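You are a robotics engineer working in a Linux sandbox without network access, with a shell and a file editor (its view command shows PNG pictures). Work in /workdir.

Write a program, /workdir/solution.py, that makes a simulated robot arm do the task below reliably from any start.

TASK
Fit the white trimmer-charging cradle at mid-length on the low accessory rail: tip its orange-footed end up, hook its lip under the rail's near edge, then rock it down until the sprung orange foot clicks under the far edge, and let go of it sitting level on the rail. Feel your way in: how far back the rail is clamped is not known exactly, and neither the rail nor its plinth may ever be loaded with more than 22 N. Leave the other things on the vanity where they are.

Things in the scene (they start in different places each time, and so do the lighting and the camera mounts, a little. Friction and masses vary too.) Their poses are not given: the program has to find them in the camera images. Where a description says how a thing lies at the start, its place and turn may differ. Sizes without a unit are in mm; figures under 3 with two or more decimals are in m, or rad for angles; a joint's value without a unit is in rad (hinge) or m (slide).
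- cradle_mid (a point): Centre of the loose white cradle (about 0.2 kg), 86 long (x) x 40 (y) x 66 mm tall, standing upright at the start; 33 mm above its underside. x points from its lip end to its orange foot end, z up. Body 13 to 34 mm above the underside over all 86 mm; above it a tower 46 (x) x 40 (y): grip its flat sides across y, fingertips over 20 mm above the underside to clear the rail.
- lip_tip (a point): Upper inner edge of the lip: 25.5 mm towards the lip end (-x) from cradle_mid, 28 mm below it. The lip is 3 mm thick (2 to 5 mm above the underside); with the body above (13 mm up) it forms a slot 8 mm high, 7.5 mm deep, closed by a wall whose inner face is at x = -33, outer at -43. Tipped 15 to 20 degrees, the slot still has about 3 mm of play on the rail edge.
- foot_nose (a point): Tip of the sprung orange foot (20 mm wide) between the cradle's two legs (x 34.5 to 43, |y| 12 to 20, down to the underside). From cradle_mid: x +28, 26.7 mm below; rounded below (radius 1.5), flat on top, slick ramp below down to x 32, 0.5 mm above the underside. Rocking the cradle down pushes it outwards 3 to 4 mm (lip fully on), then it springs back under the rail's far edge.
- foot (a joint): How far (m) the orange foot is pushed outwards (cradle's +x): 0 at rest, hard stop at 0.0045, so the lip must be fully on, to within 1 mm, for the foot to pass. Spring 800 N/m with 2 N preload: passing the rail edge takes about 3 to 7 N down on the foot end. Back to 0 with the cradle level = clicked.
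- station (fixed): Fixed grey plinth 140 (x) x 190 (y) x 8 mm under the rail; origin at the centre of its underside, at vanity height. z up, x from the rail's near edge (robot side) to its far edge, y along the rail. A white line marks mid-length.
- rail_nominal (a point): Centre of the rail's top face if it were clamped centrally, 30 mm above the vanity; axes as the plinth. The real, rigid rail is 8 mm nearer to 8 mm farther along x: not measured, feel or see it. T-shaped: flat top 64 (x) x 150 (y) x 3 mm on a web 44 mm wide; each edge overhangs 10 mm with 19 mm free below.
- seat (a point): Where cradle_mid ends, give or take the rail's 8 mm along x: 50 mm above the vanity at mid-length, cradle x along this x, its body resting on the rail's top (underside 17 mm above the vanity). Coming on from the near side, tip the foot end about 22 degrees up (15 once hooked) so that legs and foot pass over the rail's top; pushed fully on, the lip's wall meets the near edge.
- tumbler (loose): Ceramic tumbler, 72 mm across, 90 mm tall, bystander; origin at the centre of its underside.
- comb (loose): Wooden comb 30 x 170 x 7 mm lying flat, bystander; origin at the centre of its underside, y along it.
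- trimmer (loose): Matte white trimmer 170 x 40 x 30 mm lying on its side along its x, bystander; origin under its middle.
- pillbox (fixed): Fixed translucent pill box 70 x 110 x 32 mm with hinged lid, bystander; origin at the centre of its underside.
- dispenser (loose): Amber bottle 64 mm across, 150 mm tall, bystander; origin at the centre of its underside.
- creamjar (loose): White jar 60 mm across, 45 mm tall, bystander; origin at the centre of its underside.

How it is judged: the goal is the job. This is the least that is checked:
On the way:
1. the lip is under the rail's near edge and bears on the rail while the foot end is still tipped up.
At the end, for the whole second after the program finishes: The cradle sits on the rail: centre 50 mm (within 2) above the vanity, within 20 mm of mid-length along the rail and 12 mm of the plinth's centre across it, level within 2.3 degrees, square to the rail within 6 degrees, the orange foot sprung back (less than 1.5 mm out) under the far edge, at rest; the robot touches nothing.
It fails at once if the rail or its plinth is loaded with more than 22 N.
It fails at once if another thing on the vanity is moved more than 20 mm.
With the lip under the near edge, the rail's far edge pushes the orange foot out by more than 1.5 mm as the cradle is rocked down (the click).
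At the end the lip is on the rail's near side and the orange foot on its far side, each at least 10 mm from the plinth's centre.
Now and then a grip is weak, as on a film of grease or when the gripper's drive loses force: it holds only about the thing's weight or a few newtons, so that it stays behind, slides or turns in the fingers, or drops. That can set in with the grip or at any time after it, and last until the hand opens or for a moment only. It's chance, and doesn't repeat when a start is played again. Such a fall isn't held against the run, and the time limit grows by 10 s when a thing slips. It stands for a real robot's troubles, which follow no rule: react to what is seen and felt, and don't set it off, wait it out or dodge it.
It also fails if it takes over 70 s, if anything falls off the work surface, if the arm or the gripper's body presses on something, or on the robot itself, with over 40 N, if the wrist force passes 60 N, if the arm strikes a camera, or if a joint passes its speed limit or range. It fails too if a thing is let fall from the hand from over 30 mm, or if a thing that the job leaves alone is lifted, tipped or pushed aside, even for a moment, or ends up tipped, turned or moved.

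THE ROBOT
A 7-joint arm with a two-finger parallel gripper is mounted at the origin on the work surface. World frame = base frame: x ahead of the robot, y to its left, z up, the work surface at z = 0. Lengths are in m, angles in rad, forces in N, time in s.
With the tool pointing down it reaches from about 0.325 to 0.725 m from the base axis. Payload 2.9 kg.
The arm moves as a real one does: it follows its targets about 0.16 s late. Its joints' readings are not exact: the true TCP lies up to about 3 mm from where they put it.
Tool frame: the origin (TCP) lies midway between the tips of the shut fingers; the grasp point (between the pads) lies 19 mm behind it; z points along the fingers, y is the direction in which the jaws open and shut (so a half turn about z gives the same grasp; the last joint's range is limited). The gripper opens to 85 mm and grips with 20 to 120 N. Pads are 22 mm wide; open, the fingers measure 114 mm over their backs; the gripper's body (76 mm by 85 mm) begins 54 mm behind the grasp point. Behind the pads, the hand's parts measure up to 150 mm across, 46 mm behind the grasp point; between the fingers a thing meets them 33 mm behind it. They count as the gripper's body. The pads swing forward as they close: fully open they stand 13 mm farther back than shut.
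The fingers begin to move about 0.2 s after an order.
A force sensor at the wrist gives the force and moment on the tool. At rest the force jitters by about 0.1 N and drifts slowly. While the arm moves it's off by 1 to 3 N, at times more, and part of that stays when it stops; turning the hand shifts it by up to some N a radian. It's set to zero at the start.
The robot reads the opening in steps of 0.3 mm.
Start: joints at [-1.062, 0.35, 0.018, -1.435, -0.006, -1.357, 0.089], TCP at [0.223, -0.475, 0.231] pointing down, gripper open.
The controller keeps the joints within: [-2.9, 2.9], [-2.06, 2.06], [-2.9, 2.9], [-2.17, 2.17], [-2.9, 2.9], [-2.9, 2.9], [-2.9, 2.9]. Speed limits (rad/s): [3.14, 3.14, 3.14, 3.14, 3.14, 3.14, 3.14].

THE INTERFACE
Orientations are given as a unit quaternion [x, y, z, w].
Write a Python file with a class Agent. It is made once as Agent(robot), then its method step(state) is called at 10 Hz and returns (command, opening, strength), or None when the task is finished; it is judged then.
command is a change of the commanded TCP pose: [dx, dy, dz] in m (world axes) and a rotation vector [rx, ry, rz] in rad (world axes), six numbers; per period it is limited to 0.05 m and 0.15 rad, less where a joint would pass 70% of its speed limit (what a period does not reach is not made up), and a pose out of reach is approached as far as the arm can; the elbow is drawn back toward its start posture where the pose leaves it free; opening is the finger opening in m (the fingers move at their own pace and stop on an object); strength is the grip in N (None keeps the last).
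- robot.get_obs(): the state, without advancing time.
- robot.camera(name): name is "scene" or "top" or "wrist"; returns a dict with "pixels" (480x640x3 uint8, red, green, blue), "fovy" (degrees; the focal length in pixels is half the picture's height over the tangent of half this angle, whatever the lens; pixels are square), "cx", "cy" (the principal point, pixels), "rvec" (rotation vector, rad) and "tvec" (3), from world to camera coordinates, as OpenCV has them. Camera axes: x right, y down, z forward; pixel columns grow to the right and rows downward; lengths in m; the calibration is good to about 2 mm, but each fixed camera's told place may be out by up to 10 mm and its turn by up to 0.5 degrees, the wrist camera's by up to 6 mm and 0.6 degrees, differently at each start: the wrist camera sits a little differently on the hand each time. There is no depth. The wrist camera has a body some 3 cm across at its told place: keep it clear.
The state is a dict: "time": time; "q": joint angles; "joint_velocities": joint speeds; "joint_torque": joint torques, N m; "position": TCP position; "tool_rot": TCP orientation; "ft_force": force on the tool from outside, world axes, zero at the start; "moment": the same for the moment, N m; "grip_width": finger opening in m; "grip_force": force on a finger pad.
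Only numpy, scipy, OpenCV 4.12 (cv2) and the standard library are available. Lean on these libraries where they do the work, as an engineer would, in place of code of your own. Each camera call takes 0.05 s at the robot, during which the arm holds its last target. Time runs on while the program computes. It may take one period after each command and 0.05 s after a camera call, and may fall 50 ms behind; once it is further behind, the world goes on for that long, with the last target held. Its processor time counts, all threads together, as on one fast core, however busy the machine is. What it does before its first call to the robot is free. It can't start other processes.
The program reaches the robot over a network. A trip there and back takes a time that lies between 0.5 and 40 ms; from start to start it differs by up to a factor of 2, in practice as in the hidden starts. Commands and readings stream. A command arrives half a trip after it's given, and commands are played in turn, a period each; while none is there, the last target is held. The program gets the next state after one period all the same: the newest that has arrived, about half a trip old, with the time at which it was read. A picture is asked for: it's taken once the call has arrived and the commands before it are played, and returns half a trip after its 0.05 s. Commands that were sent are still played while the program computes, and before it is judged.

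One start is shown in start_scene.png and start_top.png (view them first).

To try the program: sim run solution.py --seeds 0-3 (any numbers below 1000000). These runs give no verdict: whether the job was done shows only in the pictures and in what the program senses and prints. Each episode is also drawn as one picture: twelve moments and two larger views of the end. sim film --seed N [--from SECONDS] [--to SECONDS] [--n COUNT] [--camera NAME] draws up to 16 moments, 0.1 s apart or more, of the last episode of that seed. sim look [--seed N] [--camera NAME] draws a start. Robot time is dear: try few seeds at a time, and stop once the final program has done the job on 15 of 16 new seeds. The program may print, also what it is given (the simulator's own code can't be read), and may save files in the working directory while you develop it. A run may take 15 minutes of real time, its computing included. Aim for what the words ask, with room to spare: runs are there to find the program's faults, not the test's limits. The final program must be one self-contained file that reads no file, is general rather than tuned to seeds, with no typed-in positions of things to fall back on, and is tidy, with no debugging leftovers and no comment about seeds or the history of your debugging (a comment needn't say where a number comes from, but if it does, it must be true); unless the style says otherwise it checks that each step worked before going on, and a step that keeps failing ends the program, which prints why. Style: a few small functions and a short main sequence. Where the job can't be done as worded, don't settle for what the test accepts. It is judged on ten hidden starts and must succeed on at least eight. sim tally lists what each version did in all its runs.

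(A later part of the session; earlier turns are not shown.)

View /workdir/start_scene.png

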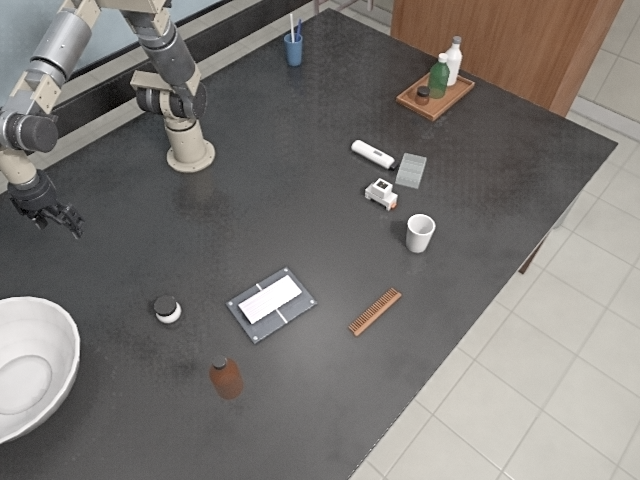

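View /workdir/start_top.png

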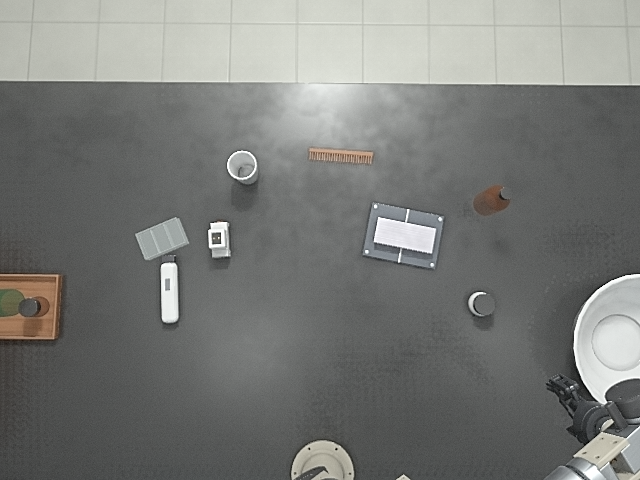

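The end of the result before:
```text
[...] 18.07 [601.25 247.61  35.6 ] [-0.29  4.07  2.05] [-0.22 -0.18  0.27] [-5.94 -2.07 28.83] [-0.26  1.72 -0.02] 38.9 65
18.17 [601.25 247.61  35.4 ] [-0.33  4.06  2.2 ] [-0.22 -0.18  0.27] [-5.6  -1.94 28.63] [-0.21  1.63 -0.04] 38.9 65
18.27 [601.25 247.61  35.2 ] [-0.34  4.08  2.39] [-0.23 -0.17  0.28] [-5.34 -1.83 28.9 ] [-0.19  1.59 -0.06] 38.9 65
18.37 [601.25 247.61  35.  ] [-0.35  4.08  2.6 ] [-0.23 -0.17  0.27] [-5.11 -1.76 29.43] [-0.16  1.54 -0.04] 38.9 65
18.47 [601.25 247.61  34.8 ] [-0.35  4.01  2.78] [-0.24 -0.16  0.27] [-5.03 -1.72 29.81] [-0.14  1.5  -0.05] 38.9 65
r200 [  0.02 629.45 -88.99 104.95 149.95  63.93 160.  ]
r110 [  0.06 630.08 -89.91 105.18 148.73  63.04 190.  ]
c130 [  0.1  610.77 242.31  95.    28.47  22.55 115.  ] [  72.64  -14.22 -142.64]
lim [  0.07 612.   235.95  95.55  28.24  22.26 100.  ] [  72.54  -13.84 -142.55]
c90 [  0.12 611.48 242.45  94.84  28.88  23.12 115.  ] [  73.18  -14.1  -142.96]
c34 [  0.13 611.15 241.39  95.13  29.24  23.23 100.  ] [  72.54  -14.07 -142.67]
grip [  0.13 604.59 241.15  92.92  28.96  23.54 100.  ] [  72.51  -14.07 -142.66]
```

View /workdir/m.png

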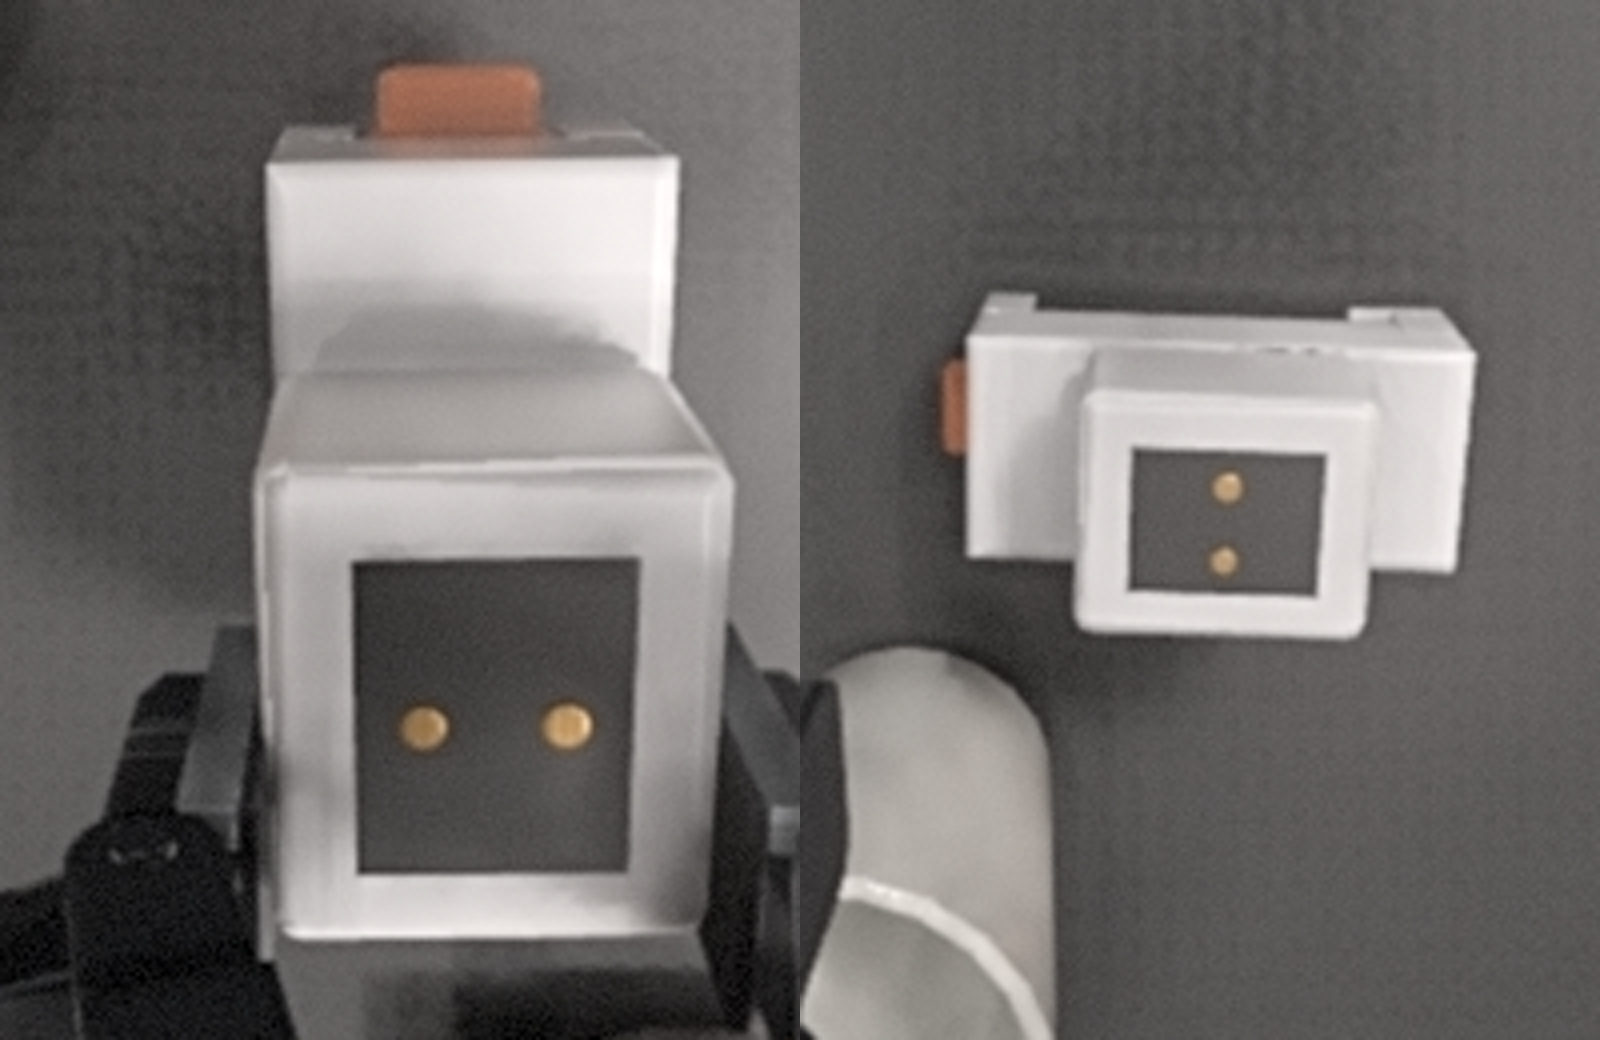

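```bash
cd /workdir; sim film --seed 1 --from 17.0 --to 18.1 --n 12 --camera wrist; python3 -c "
import pickle,cv2,numpy as np
np.set_printoptions(precision=1,suppress=True,linewidth=220)
l,s=pickle.load(open('data/probe.pkl','rb'))
for st,p,q in l[18:43]+l[138:]:
    print('%.2f'%st['time'],(st['position']-p)*1000,st['q']*1000,st['joint_velocities']*1000,st['joint_torque'][:6],st['ft_force'][2].round(1))
"; ls -t pics | head -1 | xargs -I{} cp pics/{} m.png
```

View /workdir/m.png

```text
picture: /workdir/pics/part_0_1.png
1.93 [-25.8 -22.4   6.6] [ -405.7   408.    378.9 -1423.8  -156.9 -1329.   -169.7] [ 320.5  266.4  113.6  340.2 -131.2  -94.9 -205.1] [  1.5 -17.    2.5  17.1  -2.2  -1. ] -0.3
2.03 [-18.5 -14.5   6.1] [ -376.6   432.4   387.2 -1392.   -168.5 -1337.8  -188.7] [ 260.3  221.8   55.7  296.9  -94.4  -84.1 -176.3] [  1.3 -17.5   2.5  17.3  -2.2  -1. ] -0.2
2.13 [-10.4  -7.2   5.3] [ -355.1   452.8   389.9 -1364.6  -176.1 -1346.1  -204.2] [ 167.4  176.3   -3.5  231.6  -56.1  -76.  -133.7] [  1.2 -18.6   1.5  16.9  -2.2  -1. ] -0.1
2.23 [-4.7 -3.1  4.3] [ -341.    466.7   385.6 -1346.   -178.7 -1352.   -215.2] [114.4 103.7 -78.6 138.5  -0.1 -40.9 -89.6] [  1.4 -19.1  -2.4  17.   -2.2  -1. ] -0.2
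2.33 [-2.6 -4.2  3.7] [ -331.4   474.1   373.7 -1335.6  -178.7 -1354.8  -222.4] [  82.6   50.6 -163.3   75.3   -0.6  -16.8  -61.1] [  1.5 -18.9  -2.4  17.1  -1.2  -1. ] 0.1
2.43 [-1.9 -7.2  3.6] [ -326.8   477.8   363.3 -1329.7  -178.7 -1356.1  -227.6] [  45.8   27.  -104.4   47.4   14.8   -3.7  -49.6] [  2.4 -18.8  -1.9  17.1   0.7  -0.9] 0.0
2.53 [-1.7 -8.2  3.3] [ -322.3   480.    353.1 -1325.7  -172.7 -1356.4  -231.9] [  48.2   17.  -103.6   32.1   62.3   -1.8  -41.8] [  2.3 -18.8  -1.9  17.1   0.5  -0.9] -0.1
2.63 [-1.7 -8.5  3.2] [ -316.    481.5   342.3 -1322.7  -167.1 -1356.5  -235.8] [  93.7   13.7 -103.3   28.    58.2    0.3  -38.1] [  3.6 -18.9  -1.4  17.1   0.7  -0.9] 0.0
2.82 [-1.  -4.   5.2] [ -299.5   483.2   327.8 -1319.   -158.8 -1356.5  -241.1] [ 75.4   8.2 -64.1   7.9  32.    0.6 -22.3] [  2.1 -18.4  -2.2  17.    0.6  -0.6] 0.3
2.92 [-1.3 -2.3 10.6] [ -291.8   484.7   320.1 -1318.8  -155.4 -1356.4  -243.3] [ 79.9  20.6 -89.9  -2.7  35.8  12.4 -24.8] [  2.1 -18.4  -2.2  14.6   0.5   1.1] 0.0
3.02 [ 0.1 -1.4 18.4] [ -283.6   487.7   310.3 -1319.1  -151.9 -1348.8  -245.8] [  78.3   36.3 -103.4  -24.9   28.4  182.5  -23.8] [  2.1 -18.   -2.3   6.5   0.6   0.9] 0.7
3.12 [ 1.4 -0.9 23.8] [ -276.    492.9   299.1 -1329.4  -148.5 -1328.6  -248. ] [  74.8   68.7 -116.5 -154.2   33.1  214.   -20. ] [  2.1 -18.1  -2.3   6.9   0.6   1. ] 0.5
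3.22 [ 0.8 -0.8 26.5] [ -268.8   500.8   287.1 -1346.7  -145.5 -1304.1  -249.8] [  70.    88.3 -121.7 -187.    26.2  271.1  -16.8] [  2.1 -18.5  -2.3   7.1   0.6   1. ] -0.0
3.32 [ 0.3 -1.2 27.4] [ -262.4   510.5   275.  -1366.   -143.  -1275.1  -251.2] [  57.1  106.6 -123.9 -195.4   19.1  300.4  -13.5] [  2.1 -18.9  -2.4   7.1   0.6   0.9] -0.1
3.42 [-0.1 -2.1 26.3] [ -256.6   521.6   262.8 -1385.   -141.1 -1244.8  -252.4] [  62.   114.8 -117.3 -181.    19.1  300.2  -11.1] [  2.4 -19.5  -2.3   7.2   0.6   1. ] 0.5
3.52 [-0.2 -2.5 23.2] [ -250.2   533.1   251.4 -1402.2  -139.1 -1215.3  -253.6] [  63.4  114.  -109.1 -160.7   19.8  279.3  -11.9] [  2.2 -20.   -2.4   7.2   0.6   1. ] -0.1
3.62 [-0.5 -2.6 18.1] [ -243.9   543.9   240.9 -1416.5  -137.2 -1189.7  -254.8] [  60.6   99.6 -100.  -122.2   21.6  225.4  -14.7] [  2.2 -20.5  -2.5   7.2   0.5   1. ] -0.9
3.72 [-0.6 -2.8 11.6] [ -238.1   552.5   231.4 -1426.4  -134.8 -1170.4  -256.4] [ 55.6  71.6 -87.8 -77.2  27.  154.1 -18.9] [  2.3 -20.9  -2.5   7.3   0.6   0.9] -0.5
3.82 [-0.7 -2.9  6.5] [ -232.8   558.    223.  -1431.6  -132.  -1158.7  -258.5] [ 49.9  39.5 -77.4 -29.9  31.4  80.2 -23. ] [  2.2 -20.9  -2.6   7.2   0.6   0.9] -0.6
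3.92 [-0.6 -2.9  4.3] [ -228.    560.7   215.9 -1432.9  -128.8 -1153.4  -260.9] [ 45.1  18.7 -66.6  -0.5  33.2  31.7 -25.6] [  2.3 -20.5  -2.6   6.9   0.6   0.9] -0.2
4.02 [-0.7 -2.5  3.4] [ -223.5   562.1   209.9 -1432.9  -125.5 -1151.4  -263.5] [ 42.5  11.1 -51.8  -0.   33.8  10.8 -25.7] [  2.3 -20.3  -2.6   7.9   0.6   0.9] -0.0
4.12 [-0.8 -1.4  2.8] [ -219.4   563.1   205.6 -1432.8  -122.1 -1150.7  -266. ] [ 39.5   9.2 -30.9  -0.8  33.5   3.5 -25.8] [  2.3 -20.2  -2.6   9.8   0.6   0.9] 0.1
4.22 [-0.9  0.4  2.1] [ -214.9   564.    202.3 -1432.9  -118.7 -1150.1  -268.5] [ 74.2   8.5 -83.2  -3.3  26.5   2.2 -23.2] [  2.1 -20.4  -2.8  12.2   0.6   0.9] -0.2
4.39 [-2.4 -3.8  1.3] [ -209.7   565.1   190.8 -1432.8  -114.1 -1150.2  -271.2] [ 19.5   3.2 -53.9  -0.9  25.5  -0.2   0.2] [  2.4 -20.3  -2.8  17.1   0.6   0.9] 0.1
4.49 [ -2.6 -11.6   1.4] [ -206.9   565.4   184.5 -1431.   -111.2 -1150.5  -264.9] [ 38.4  -0.7 -73.7  23.9  36.2  -1.4 153.8] [  2.5 -20.3  -2.9  16.3   0.6   0.9] 0.0
14.41 [-0.8  3.9 -0.1] [  589.7   863.4  -236.5 -1177.    197.6 -1120.1  1869.4] [ -59.9  -35.5  121.9  -31.2 -106.4   18.    60.5] [ -2.2 -48.3  -0.7   5.   -1.8   0.8] 3.7
14.51 [-0.8  3.8 -0.2] [  583.8   860.   -224.6 -1180.    187.2 -1118.4  1875.3] [ -57.4  -33.1  116.8  -29.8 -102.3   16.4   58.5] [ -2.2 -47.7  -0.5   4.9  -1.8   0.8] 4.4
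14.61 [-0.8  3.8 -0.2] [  578.1   856.6  -213.1 -1183.    177.1 -1116.9  1881.2] [-55.4 -32.7 113.4 -28.2 -98.3  14.7  56. ] [ -2.1 -47.1  -0.3   4.7  -1.7   0.8] 5.2
14.71 [-0.8  3.8 -0.2] [  572.6   853.5  -201.9 -1185.8   167.4 -1115.4  1886.8] [-54.3 -29.7 109.1 -27.4 -94.2  14.4  53.6] [ -2.1 -47.   -0.2   4.6  -1.7   0.8] 5.3
14.89 [-0.9  3.8 -0.8] [  564.5   849.1  -186.1 -1189.9   154.  -1113.4  1894.5] [-31.6 -17.5  65.1 -17.2 -58.6   8.3  34.5] [ -2.2 -47.2  -0.2   4.7  -1.7   0.8] 4.9
14.99 [-0.9  3.8 -2.6] [  560.8   847.   -178.7 -1191.7   147.6 -1112.7  1898.2] [-43.7 -22.   84.4 -20.2 -68.6  -4.5  36.8] [ -2.1 -48.4  -0.2   4.9  -1.7   0.6] 3.2
15.09 [-1.4  3.7 -5.5] [  556.2   844.5  -169.8 -1194.2   140.6 -1112.9  1902.4] [-47.6 -28.5  92.4 -27.4 -72.3  -1.6  41.3] [ -2.1 -51.3  -0.6   6.4  -2.   -0.2] -0.2
15.19 [-1.8  3.8 -8.3] [  551.5   841.   -160.4 -1196.    133.  -1114.3  1907.1] [-43.2 -50.8  89.9  -3.8 -85.2 -52.3  48.1] [ -2.2 -54.1  -0.9   7.5  -2.2  -1. ] -3.0
15.29 [-1.9  3.7 -8.9] [  547.1   834.7  -151.8 -1196.    124.4 -1119.7  1911.9] [-45.4 -68.2  84.5   0.4 -85.1 -61.6  47.6] [ -2.2 -52.6  -0.8   8.6  -2.2  -0.9] -2.6
15.39 [-2.2  3.5 -9.1] [  542.6   827.8  -143.4 -1195.9   116.  -1126.3  1916.7] [-45.2 -69.5  84.6  -0.3 -81.8 -67.1  46.9] [ -2.2 -52.4  -0.6  10.6  -2.2  -1. ] -2.1
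15.49 [-2.6  3.2 -8.9] [  538.2   820.9  -135.  -1195.9   108.1 -1133.1  1921.3] [-43.5 -67.1  82.5   0.5 -78.  -68.   45.4] [ -2.2 -52.1  -0.5  13.3  -2.2  -0.9] -2.2
15.59 [-3.1  2.9 -8.2] [  533.9   814.5  -126.9 -1196.    100.5 -1139.7  1925.8] [-43.1 -60.2  80.3  -0.3 -73.9 -62.5  44.5] [ -2.2 -51.9  -0.5  16.3  -2.2  -0.9] -2.5
15.69 [-3.2  2.8 -6.8] [  529.7   809.1  -118.9 -1195.2    93.4 -1145.7  1930. ] [-42.1 -51.3  77.8  21.1 -70.4 -46.4  40.6] [ -2.2 -52.1  -0.4  17.3  -2.2  -0.9] -2.8
15.79 [-2.4  3.3 -4.2] [  525.6   804.3  -111.1 -1193.2    86.6 -1149.6  1934. ] [-40.8 -41.2  77.3  13.  -65.2 -31.4  38.6] [ -2.2 -51.3  -0.3  16.9  -2.2  -1. ] -2.4
15.89 [-1.9  3.5 -2.3] [  521.5   800.9  -103.7 -1192.7    80.3 -1151.9  1937.7] [-39.4 -26.7  75.   -1.8 -60.  -15.1  35.6] [ -2.2 -51.4  -0.2  16.9  -2.2  -0.9] -2.5
15.99 [-1.5  3.8 -1.3] [  517.7   798.5   -96.3 -1192.7    74.3 -1152.6  1941.3] [-38.4 -20.9  71.6   0.6 -56.8  -1.8  33.8] [ -2.2 -51.7  -0.2  15.6  -2.2  -0.9] -2.3
16.09 [-0.8  4.1 -0.6] [  513.9   796.7   -89.3 -1192.7    68.7 -1152.6  1944.6] [-37.  -17.5  68.9  -0.  -55.   -0.5  32.6] [ -2.2 -51.8  -0.2  13.5  -2.2  -0.8] -2.3
16.19 [-0.3  4.4  0.1] [  510.3   795.    -82.5 -1192.8    63.3 -1152.6  1947.8] [-35.6 -15.5  65.9  -0.6 -52.3   1.6  31.4] [ -2.2 -51.8  -0.1  10.6  -2.2  -0.6] -2.3
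16.29 [0.3 4.7 0.7] [  506.8   793.5   -76.  -1192.7    58.2 -1152.6  1950.9] [-34.4 -16.2  63.4  -0.5 -50.6  -0.7  30. ] [ -2.2 -51.8  -0.    6.9  -2.2  -0.3] -2.1
16.47 [-0.6  4.2  0.7] [  502.    791.4   -67.1 -1196.9    51.  -1152.4  1955.1] [-21.1  -6.8  40.6 -24.3 -31.2  -0.7  18.7] [ -2.2 -51.7   0.1   7.5  -2.2   0.4] -2.4
16.57 [-1.4  3.9  1.7] [  499.7   790.7   -62.7 -1199.4    47.6 -1152.4  1957.1] [-25.8  -5.4  48.  -27.3 -36.2   6.5  25.7] [ -2.3 -51.5   0.    7.3  -2.2   1.1] -2.2
16.67 [-1.3  3.9  3.1] [  497.    790.6   -57.6 -1202.3    43.6 -1149.   1959.5] [-28.6   0.2  53.5 -34.2 -39.8  40.8  24.3] [ -2.2 -50.6   0.1   7.4  -2.2   0.9] -2.1
16.77 [-1.2  3.9  4.9] [  494.1   790.6   -52.4 -1205.9    39.7 -1144.3  1961.9] [-28.8  -0.2  52.2 -36.7 -39.5  54.1  23.8] [ -2.2 -46.5   0.1   7.4  -2.2   0.9] -2.1
16.87 [-1.   4.1  6.9] [  491.3   790.6   -47.1 -1209.9    35.8 -1138.2  1964.2] [-26.7   0.4  51.1 -41.7 -38.6  65.   23.2] [ -2.2 -39.3   0.2   7.4  -2.2   0.9] -2.4
16.97 [-0.5  4.2  8.9] [  488.6   790.6   -42.2 -1214.2    32.  -1131.2  1966.5] [-26.8  -0.   49.3 -43.6 -37.2  71.7  22.4] [ -2.2 -28.9   0.2   7.4  -2.2   1. ] -1.8
17.07 [-0.1  4.4  9.8] [  486.    791.8   -37.4 -1218.2    28.3 -1123.8  1968.7] [-26.   36.8  47.4 -40.7 -35.8  75.2  22. ] [ -2.2 -25.2   0.3   6.9  -2.1   0.9] -1.9
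17.17 [-0.6  4.2  7.6] [  483.4   796.4   -32.7 -1222.8    24.9 -1116.9  1970.8] [-25.1  47.7  46.  -41.9 -33.9  67.   20.7] [ -2.2 -26.6   0.2   7.4  -2.2   0.9] -2.2
17.27 [-0.9  4.1  5. ] [  481.    800.7   -28.2 -1226.5    21.5 -1110.6  1976.5] [-25.3  37.8  45.4 -34.2 -29.4  55.9 463.8] [ -2.2 -26.9   0.3   7.4  -2.2   0.9] -2.7
17.37 [-1.1  3.8  2.5] [  478.6   803.7   -24.  -1229.4    17.9 -1106.   1982.4] [-23.7  19.5  39.4 -22.6 -37.1  36.6   0.1] [ -2.2 -26.8   0.4   7.3  -2.1   1. ] -2.2
17.47 [-0.7  4.   1.9] [  476.8   804.2   -20.1 -1229.8    13.9 -1104.8  1982.8] [-18.2 -12.9  44.7 -22.2 -52.   15.6  33.6] [ -2.3 -23.6   0.5   5.   -1.7   0.9] 7.0
17.57 [-0.7  4.   1.8] [  474.8   803.8   -16.5 -1230.3    10.8 -1105.   1984. ] [-21.3  -6.5  36.6  -7.9 -23.3   0.3   6.2] [ -2.2 -24.2   1.    3.5  -1.8   1.1] 9.9
17.67 [-0.7  4.   1.8] [  473.1   803.4   -13.  -1230.8     7.4 -1105.3  1985.9] [-14.7  -2.7  33.5  -3.4 -36.2  -3.1  21.8] [ -2.3 -25.8   1.3   3.3  -1.7   1.4] 14.1
17.77 [-0.6  4.   1.7] [  471.5   803.1    -9.6 -1231.1     4.1 -1105.6  1987.6] [-16.8  -2.6  31.9  -3.  -30.7  -3.1  19.2] [ -2.3 -27.6   1.6   2.7  -1.6   1.6] 18.5
17.87 [-0.5  4.   1.7] [  469.9   802.9    -6.5 -1231.4     0.9 -1105.9  1989.2] [-14.8  -2.2  31.7  -2.1 -31.9  -4.6  19.7] [ -2.4 -29.3   2.    2.1  -1.5   1.7] 22.6
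17.97 [-0.5  4.1  1.8] [  468.3   802.6    -3.3 -1231.7    -2.1 -1106.1  1990.7] [-15.6  -2.9  30.6  -3.  -28.9  -2.9  17.5] [ -2.3 -30.7   2.2   1.5  -1.4   1.8] 26.4
18.07 [-0.3  4.1  2. ] [  466.8   802.4    -0.3 -1231.9    -5.2 -1106.2  1992.1] [-15.5  -7.   31.2  -9.5 -27.6   1.2  18.1] [ -2.3 -30.3   2.4   0.9  -1.3   2. ] 28.8
18.17 [-0.3  4.1  2.2] [  465.1   801.8     2.8 -1232.7    -7.7 -1106.1  1993.7] [-18.1  -6.1  31.   -7.  -25.4   0.2  14.8] [ -2.3 -30.2   2.4   0.8  -1.3   2.2] 28.6
18.27 [-0.3  4.1  2.4] [  463.4   801.3     5.9 -1233.4   -10.2 -1106.1  1995.2] [-16.2  -4.8  29.8  -5.8 -23.8   1.1  15. ] [ -2.3 -29.8   2.4   0.6  -1.3   2.4] 28.9
18.37 [-0.3  4.1  2.6] [  461.8   800.7     8.8 -1234.1   -12.6 -1106.   1996.7] [-15.3  -5.   28.4  -6.4 -23.7   1.2  13.8] [ -2.3 -29.5   2.4   0.4  -1.2   2.6] 29.4
18.47 [-0.4  4.   2.8] [  460.3   800.2    11.5 -1234.8   -14.9 -1106.   1998.2] [-14.7  -5.3  26.5  -6.7 -21.9   0.8  14.9] [ -2.3 -29.1   2.4   0.2  -1.2   2.8] 29.8
18.57 [-0.4  4.1  3. ] [  458.8   799.7    14.2 -1235.4   -17.1 -1106.   1999.5] [-13.6  -4.3  26.6  -6.2 -22.1   0.3  13.3] [ -2.3 -28.8   2.4  -0.   -1.2   3.1] 30.2
18.67 [-0.4  4.   3.2] [  457.4   799.3    16.8 -1236.    -19.2 -1105.9  2000.9] [-14.4  -3.9  25.   -6.2 -21.2   1.9  12.2] [ -2.3 -28.4   2.4  -0.2  -1.2   3.3] 30.4
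18.77 [-0.3  4.   3.4] [  456.1   798.8    19.2 -1236.7   -21.3 -1105.7  2002.1] [-13.4  -4.7  23.2  -7.9 -19.1   3.3  12.2] [ -2.3 -27.9   2.5  -0.3  -1.2   3.3] 31.4
18.87 [-0.3  4.1  3.6] [  454.8   798.3    21.5 -1237.4   -23.2 -1105.5  2003.4] [-12.6  -4.5  22.7  -7.3 -18.8   2.1  10.5] [ -2.3 -27.4   2.6  -0.4  -1.2   3.4] 32.1
18.97 [-0.4  4.   3.8] [  453.5   797.9    23.7 -1238.1   -25.1 -1105.3  2004.5] [-11.1  -4.7  20.6  -6.4 -17.8   3.1  10.1] [ -2.3 -27.    2.6  -0.5  -1.2   3.6] 32.7
19.07 [-0.4  4.   3.8] [  452.7   797.4    25.5 -1238.7   -26.8 -1105.   2005.7] [ -4.9  -4.2  13.9  -6.5 -16.5   3.6  11. ] [ -2.3 -26.6   2.6  -0.5  -1.2   3.6] 33.2
19.17 [-0.4  4.   3.7] [  452.1   797.1    27.  -1239.4   -28.5 -1104.8  2006.8] [-13.7  -4.   21.3  -5.1 -12.5   0.9   6.4] [ -2.5 -26.6   2.6  -0.5  -1.2   3.6] 33.3
19.27 [-0.4  4.   3.8] [  450.9   796.7    29.  -1239.9   -30.1 -1104.7  2007.8] [-11.3  -4.   20.2  -4.2 -15.1   1.2   9.5] [ -2.4 -26.5   2.6  -0.5  -1.2   3.6] 33.4
19.37 [-0.4  4.   3.7] [  449.8   796.3    30.9 -1240.4   -31.6 -1104.5  2008.7] [-10.7  -3.3  19.2  -4.3 -15.5   0.7   9.3] [ -2.4 -26.5   2.7  -0.5  -1.2   3.6] 33.4
19.47 [-0.4  4.   3.8] [  448.8   795.9    32.8 -1240.9   -33.2 -1104.5  2009.7] [-11.   -4.   18.6  -5.  -14.4   0.5   8.9] [ -2.4 -26.5   2.6  -0.5  -1.2   3.6] 33.4
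19.57 [-0.4  4.   3.8] [  447.7   795.6    34.7 -1241.4   -34.6 -1104.4  2010.6] [-10.4  -3.6  18.2  -4.6 -13.3   2.    8.1] [ -2.4 -26.5   2.6  -0.5  -1.2   3.6] 33.5
19.67 [-0.4  4.   3.7] [  446.7   795.3    36.4 -1241.9   -36.  -1104.3  2011.5] [ -9.9  -3.8  17.   -4.9 -13.5  -0.1   8.3] [ -2.4 -26.5   2.7  -0.5  -1.2   3.7] 33.4
19.77 [-0.4  4.   3.8] [  445.8   794.9    38.1 -1242.3   -37.3 -1104.2  2012.3] [ -9.2  -3.5  16.3  -4.9 -13.7  -0.    7.9] [ -2.4 -26.4   2.7  -0.5  -1.2   3.6] 33.3
```

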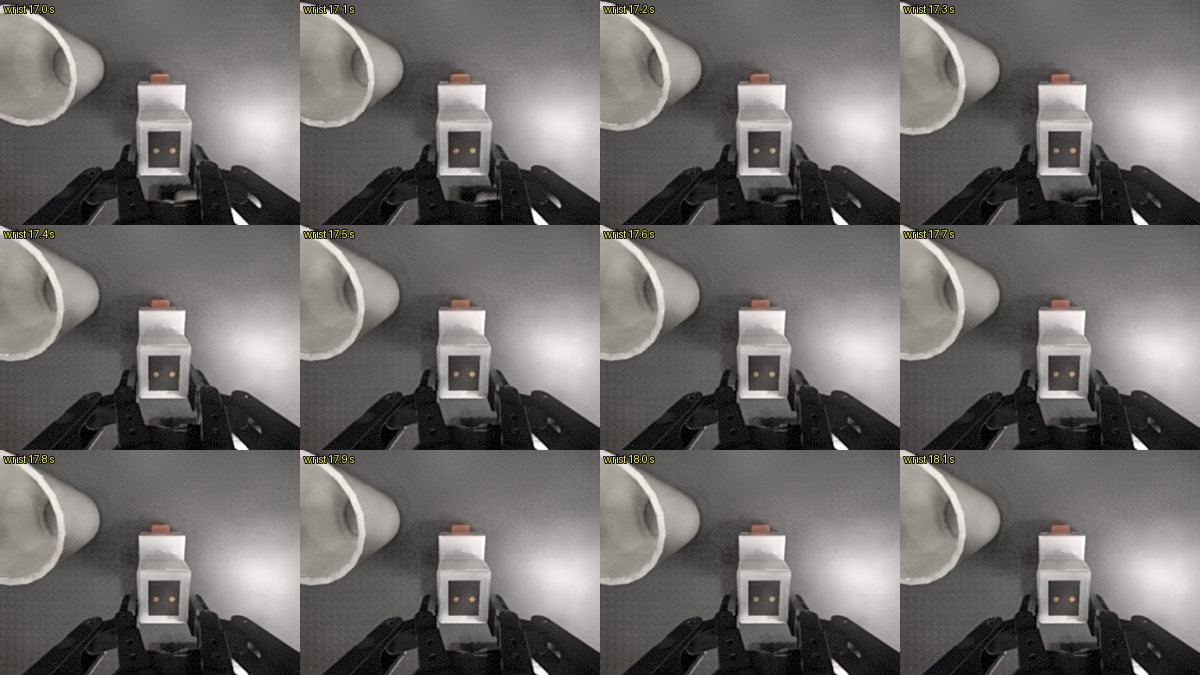

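```bash
cd /workdir; cat > head.py <<'E'
"""Fit the trimmer cradle on the rail: see both, grasp, hook the lip by feel, rock down.

Poses are 4x4 matrices. The cradle's frame is at the centre of its underside, the
rail's at the centre of its top face. Motions are generators, one command a period.
"""
import cv2
import numpy as np
from scipy.ndimage import map_coordinates
from scipy.optimize import least_squares
from scipy.spatial.transform import Rotation

inv, norm = np.linalg.inv, np.linalg.norm


def pose(xyz=(0, 0, 0), rotvec=(0, 0, 0)):
    matrix = np.eye(4)
    matrix[:3, :3] = Rotation.from_rotvec(rotvec).as_matrix()
    matrix[:3, 3] = xyz
    return matrix


def apply(frame, points):
    return np.asarray(points) @ frame[:3, :3].T + frame[:3, 3]


def turn_between(start, goal):
    return Rotation.from_matrix(goal[:3, :3] @ start[:3, :3].T).as_rotvec()


def heading(frame):
    return np.arctan2(frame[1, 0], frame[0, 0])


def wrap(angle):
    return (angle + np.pi) % (2 * np.pi) - np.pi


def rectangle(size):
    return np.array([[1, 1, 0], [-1, 1, 0], [-1, -1, 0], [1, -1, 0]]) * [*size, 0] / 2


class View:
    """One calibrated picture."""

    def __init__(self, shot):
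        self.rgb = shot["pixels"]
        self.grey = cv2.cvtColor(self.rgb, cv2.COLOR_RGB2GRAY)
        self.focal = len(self.rgb) / 2 / np.tan(np.radians(shot["fovy"]) / 2)
        self.centre = np.array([shot["cx"], shot["cy"]])
        self.from_world = pose(np.ravel(shot["tvec"]), np.ravel(shot["rvec"]))

    def project(self, frame, points):
        seen = apply(self.from_world @ frame, points)
        return self.centre + self.focal * seen[..., :2] / seen[..., 2:]

    def on_plane(self, frame, pixels):
        """Where the pixels' rays meet the frame's xy plane, in that frame."""
        eye = inv(self.from_world @ frame)
        rays = np.c_[(pixels - self.centre) / self.focal, np.ones(len(pixels))] @ eye[:3, :3].T
        return eye[:2, 3] - rays[:, :2] * eye[2, 3] / rays[:, 2:]

    def orange(self, frame, points):
        """How orange the picture is at points of a frame: 0 for grey, 1 for no blue at all."""
        where = self.project(frame, points).T[::-1]
        red, blue = (map_coordinates(self.rgb[..., c], where, float, order=1) for c in (0, 2))
        return (red - blue) / (red + blue + 20)


def find_rectangle(view, plane, size, bright, within):
    """Rough pose and outline of the blob most like a rectangle of this size, or None.

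    It is sought in the xy plane of `plane`, up to `within` from its origin.
    """
    image = 255 - view.grey
    if bright:  # the opening removes the white line that joins the rail's outline
        image = cv2.morphologyEx(view.grey, cv2.MORPH_OPEN, np.ones((5, 5), np.uint8))
    area = cv2.contourArea(view.project(plane, rectangle(size)).astype(np.float32))
    best, least = None, 0.5
    for level in range(25, 240, 15):
        mask = (image > level).astype(np.uint8)
        for outline in cv2.findContours(mask, cv2.RETR_LIST, cv2.CHAIN_APPROX_SIMPLE)[0]:
            if len(outline) < 4 or not 0.3 * area < -cv2.contourArea(outline, True) < 2 * area:
                continue
            flat = (1000 * view.on_plane(plane, outline[:, 0])).astype(np.float32)
            middle, sides, angle = cv2.minAreaRect(flat)
            misfit = np.abs(np.sort(sides)[::-1] / 1000 / size - 1).sum()
            misfit += 1 - cv2.contourArea(flat) / np.prod(sides)
            if misfit < least and norm(middle) < 1000 * within:
                yaw = np.radians(angle + 90 * (sides[0] < sides[1]))
                best = plane @ pose(np.r_[middle, 0] / 1000, (0, 0, yaw)), outline[:, 0]
                least = misfit
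    return best


def trace_corners(view, rough, outline, size, bright):
    """Sub-pixel corners of a found rectangle, from lines fitted to its four edges."""
    reach = view.on_plane(rough, outline) @ np.sign(rectangle(size)[:, :2]).T
    corners = outline[reach.argmax(axis=0)].astype(float)
    offsets = np.arange(-5, 5.01, 0.25)
    lines = []
    for a, b in zip(corners, np.roll(corners, -1, axis=0)):
        inward = np.array([b[1] - a[1], a[0] - b[0]]) / norm(b - a)
        grid = np.linspace(a, b, 30)[4:-4, None] + offsets[:, None] * inward
        profiles = map_coordinates(view.grey, grid.T[::-1], float, order=1).T
        slope = np.gradient(profiles, axis=1) * (1 if bright else -1)
        weight = np.maximum(slope - 0.4 * slope.max(axis=1, keepdims=True), 1e-6)[..., None]
        points = (grid * weight).sum(axis=1) / weight.sum(axis=1)
        dx, dy, x, y = cv2.fitLine(points.astype(np.float32), cv2.DIST_HUBER, 0.5, 0.01, 0.001).ravel()
        lines.append(np.array([dy, -dx, dx * y - dy * x], float))
    meets = np.cross(np.roll(lines, 1, axis=0), lines)
    return meets[:, :2] / meets[:, 2:]


def fit_pose(view, rough, size, corners, axes):
    """Pose that puts a rectangle on its corners, turned from `rough` about `axes` only."""
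    def varied(p):
        return rough @ pose(p[:3], p[3:] @ np.eye(3)[axes])

    fit = least_squares(lambda p: (view.project(varied(p), rectangle(size)) - corners).ravel(),
                        np.zeros(3 + len(axes)), method="lm")
    return varied(fit.x), np.abs(fit.fun).max()
E
cat > t2.py <<'E'
from head import *
import pickle,time
np.set_printoptions(precision=2,suppress=True,linewidth=220)
l,s=pickle.load(open('data/probe.pkl','rb'))
def sh(T): return T[:3,3]*1000, Rotation.from_matrix(T[:3,:3]).as_euler('ZYX',degrees=True)
for k in 'r200 r110'.split():
    v=View(s[k][0]); r,o=find_rectangle(v,pose((.63,-.08,.03)),(.15,.064),True,.05); c=trace_corners(v,r,o,(.15,.064),True)
    for ax in ([2],[0,1,2]):
        T,e=fit_pose(v,r,(.15,.064),c,ax); print(k,*sh(T),round(e,2))
S=(.030,.024)
for k in 'c130 lim c90 c34 grip lift'.split():
    t=time.time()
    v=View(s[k][0]); r,o=find_rectangle(v,pose((.6,.24,.066+.026*(k=='lift'))),S,False,.05); t1=time.time()-t
    if r[1,0]>0: r=r@pose(rotvec=(0,0,np.pi))
    c=trace_corners(v,r,o,S,False)
    f=v.on_plane(r,c)*1000; print(k,norm(f-np.roll(f,1,0),axis=1),t1)
    for ax in ([0,1,2],[2]):
        T,e=fit_pose(v,r,S,c,ax); print('   ',*sh(T),round(e,2),time.time()-t)
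    xs=np.arange(.04,.065,.0001); o=[]
    for z in (5,10,15,20,25):
        g=v.orange(T,np.c_[xs,0*xs,0*xs+z/1000-.066]); o.append(xs[g>g.max()/2][-1]*1000)
    print('    tab',np.array(o),g.max())
E
python3 t2.py
```

```text
r200 [629.99 -89.07  29.2 ] [105.1   0.    0. ] 0.37
r200 [630.16 -89.52  29.65] [104.99  -1.61   0.26] 0.15
r110 [627.64 -91.03  26.48] [102.69   0.     0.  ] 8.9
r110 [628.77 -93.16  30.24] [101.98  -6.59   1.91] 8.4
c130 [23.32 29.34 23.23 29.32] 0.027928590774536133
    [610.45 243.4   59.92] [-84.82   1.75  -0.17] 0.14 0.030364990234375
    [610.47 243.32  60.57] [-84.81   0.     0.  ] 0.16 0.031542062759399414
    tab [52.1 51.9 51.6 51.4 51.1] 0.2783502318071331
lim [23.38 28.96 23.01 29.37] 0.02744436264038086
    [614.15 236.59  60.36] [-84.33  -0.66  -1.24] 0.17 0.0299835205078125
    [614.43 236.65  59.6 ] [-84.22   0.     0.  ] 0.26 0.031158447265625
    tab [53.7 53.  52.3 51.6 50.7] 0.30502678531516364
c90 [23.58 29.55 23.38 29.49] 0.024633169174194336
    [611.12 243.78  62.67] [-84.89   0.53  -0.8 ] 0.17 0.02717113494873047
    [611.12 243.69  62.98] [-84.98   0.     0.  ] 0.26 0.028260469436645508
    tab [51.5 51.7 51.9 52.  52.2] 0.30088046897326803
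c34 [23.61 29.54 23.46 29.71] 0.023475170135498047
    [610.9  242.58  63.97] [-84.93   0.51   0.01] 0.22 0.025825977325439453
    [610.92 242.42  64.28] [-84.92   0.     0.  ] 0.27 0.02683091163635254
    tab [51.2 51.5 51.9 52.2 52.5] 0.30878038346943204
grip [23.48 29.49 23.55 29.85] 0.024303913116455078
    [604.32 242.47  63.8 ] [-86.49   0.87   0.1 ] 0.31 0.02719712257385254
    [604.38 242.21  64.3 ] [-86.43   0.     0.  ] 0.44 0.028427839279174805
    tab [50.9 51.3 51.7 52.  52.3] 0.29060632664211833
lift [23.72 29.9  23.69 30.05] 0.023961544036865234
    [605.52 243.41  90.74] [-86.42   1.02   0.1 ] 0.16 0.026494264602661133
    [605.59 243.1   91.33] [-86.35   0.     0.  ] 0.3 0.02757096290588379
    tab [50.6 50.9 51.2 51.6 51.9] 0.2874503864650959
```

```bash
cd /workdir; python3 - <<'E'
s=open('head.py').read()
s=s.replace('''                yaw = np.radians(angle + 90 * (sides[0] < sides[1]))
                best = plane @ pose(np.r_[middle, 0] / 1000, (0, 0, yaw)), outline[:, 0]
''','''                yaw = np.radians(angle + 90 * (sides[0] < sides[1]))
                found = plane @ pose(np.r_[middle, 0] / 1000, (0, 0, yaw))
                best = found, view.project(found, rectangle(measured))
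''').replace('''            misfit = np.abs(np.sort(sides)[::-1] / 1000 / size - 1).sum()
            misfit += 1 - cv2.contourArea(flat) / np.prod(sides)
''','''            measured = np.sort(sides)[::-1] / 1000
            misfit = np.abs(measured / size - 1).sum() + 1 - cv2.contourArea(flat) / np.prod(sides)
''').replace("Rough pose and outline","Rough pose and corners")
s=s.replace("def trace_corners(view, rough, outline, size, bright):","def trace_corners(view, corners, bright):").replace('''    reach = view.on_plane(rough, outline) @ np.sign(rectangle(size)[:, :2]).T
    corners = outline[reach.argmax(axis=0)].astype(float)
''','').replace("np.gradient(profiles, axis=1)","np.gradient(profiles ** GAMMA, axis=1)").replace("inv, norm = np.linalg.inv, np.linalg.norm\n","inv, norm = np.linalg.inv, np.linalg.norm\nimport os\nGAMMA=float(os.environ.get('G',2.2))\n")
open('head.py','w').write(s)
s=open('t2.py').read()
s=s.replace("trace_corners(v,r,o,(.15,.064),True)","trace_corners(v,trace_corners(v,o,True),True)").replace("trace_corners(v,r,o,S,False)","trace_corners(v,trace_corners(v,o,False),False)").replace("r=r@pose(rotvec=(0,0,np.pi))","r=r@pose(rotvec=(0,0,np.pi)); o=np.roll(o,2,0)")
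open('t2.py','w').write(s)
E
G=1 python3 t2.py | head -4; G=2.2 python3 t2.py
```

```text
r200 [629.98 -89.05  29.24] [105.11   0.     0.  ] 0.32
r200 [630.13 -89.43  29.6 ] [105.01  -1.37   0.38] 0.11
r110 [630.08 -90.3   28.63] [105.04   0.     0.  ] 0.45
r110 [630.21 -90.61  28.96] [104.95  -0.87   0.04] 0.23
r200 [629.88 -89.11  28.14] [105.08   0.     0.  ] 0.31
r200 [630.   -89.46  28.46] [104.99  -1.23   0.07] 0.15
r110 [630.02 -90.37  28.02] [105.03   0.     0.  ] 0.57
r110 [630.12 -90.62  28.29] [104.96  -0.71  -0.07] 0.37
c130 [23.6  29.7  23.58 29.63] 0.030133962631225586
    [610.54 242.94  62.58] [-84.8    1.48  -0.15] 0.09 0.03357958793640137
    [610.55 242.87  63.13] [-84.79   0.     0.  ] 0.12 0.034633636474609375
    tab [51.5 51.3 51.  50.8 50.5] 0.27713305107994674
lim [23.7  29.39 23.51 29.7 ] 0.03038167953491211
    [613.1  236.3   63.11] [-84.36  -0.75  -0.56] 0.14 0.0334620475769043
    [613.25 236.33  62.71] [-84.21   0.     0.  ] 0.18 0.034501075744628906
    tab [53.  52.3 51.7 50.9 50. ] 0.31004299351241066
c90 [23.84 29.85 23.68 29.76] 0.028309106826782227
    [611.18 243.13  64.51] [-84.91   0.3    0.09] 0.13 0.03142547607421875
    [611.19 243.07  64.69] [-84.89   0.     0.  ] 0.14 0.032498836517333984
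    tab [51.  51.2 51.3 51.5 51.7] 0.30016824592275676
c34 [23.84 29.84 23.65 29.98] 0.02667975425720215
    [610.96 242.    65.  ] [-84.89   0.52   0.07] 0.25 0.029816865921020508
    [610.98 241.85  65.3 ] [-84.87   0.     0.  ] 0.31 0.03086543083190918
    tab [50.6 51.  51.3 51.7 52. ] 0.30845501261762703
grip [23.74 29.81 23.7  30.04] 0.024792194366455078
    [604.44 241.92  64.78] [-86.42   0.82  -0.1 ] 0.19 0.027890920639038086
    [604.5  241.68  65.27] [-86.4   0.    0. ] 0.34 0.028908491134643555
    tab [50.4 50.8 51.2 51.5 51.9] 0.28932172727315636
lift [23.95 30.18 23.89 30.28] 0.02463388442993164
    [605.65 242.83  91.79] [-86.34   0.91   0.13] 0.17 0.027624845504760742
    [605.71 242.56  92.31] [-86.28   0.     0.  ] 0.26 0.028696775436401367
    tab [50.1 50.4 50.8 51.1 51.5] 0.28900641821182443
```

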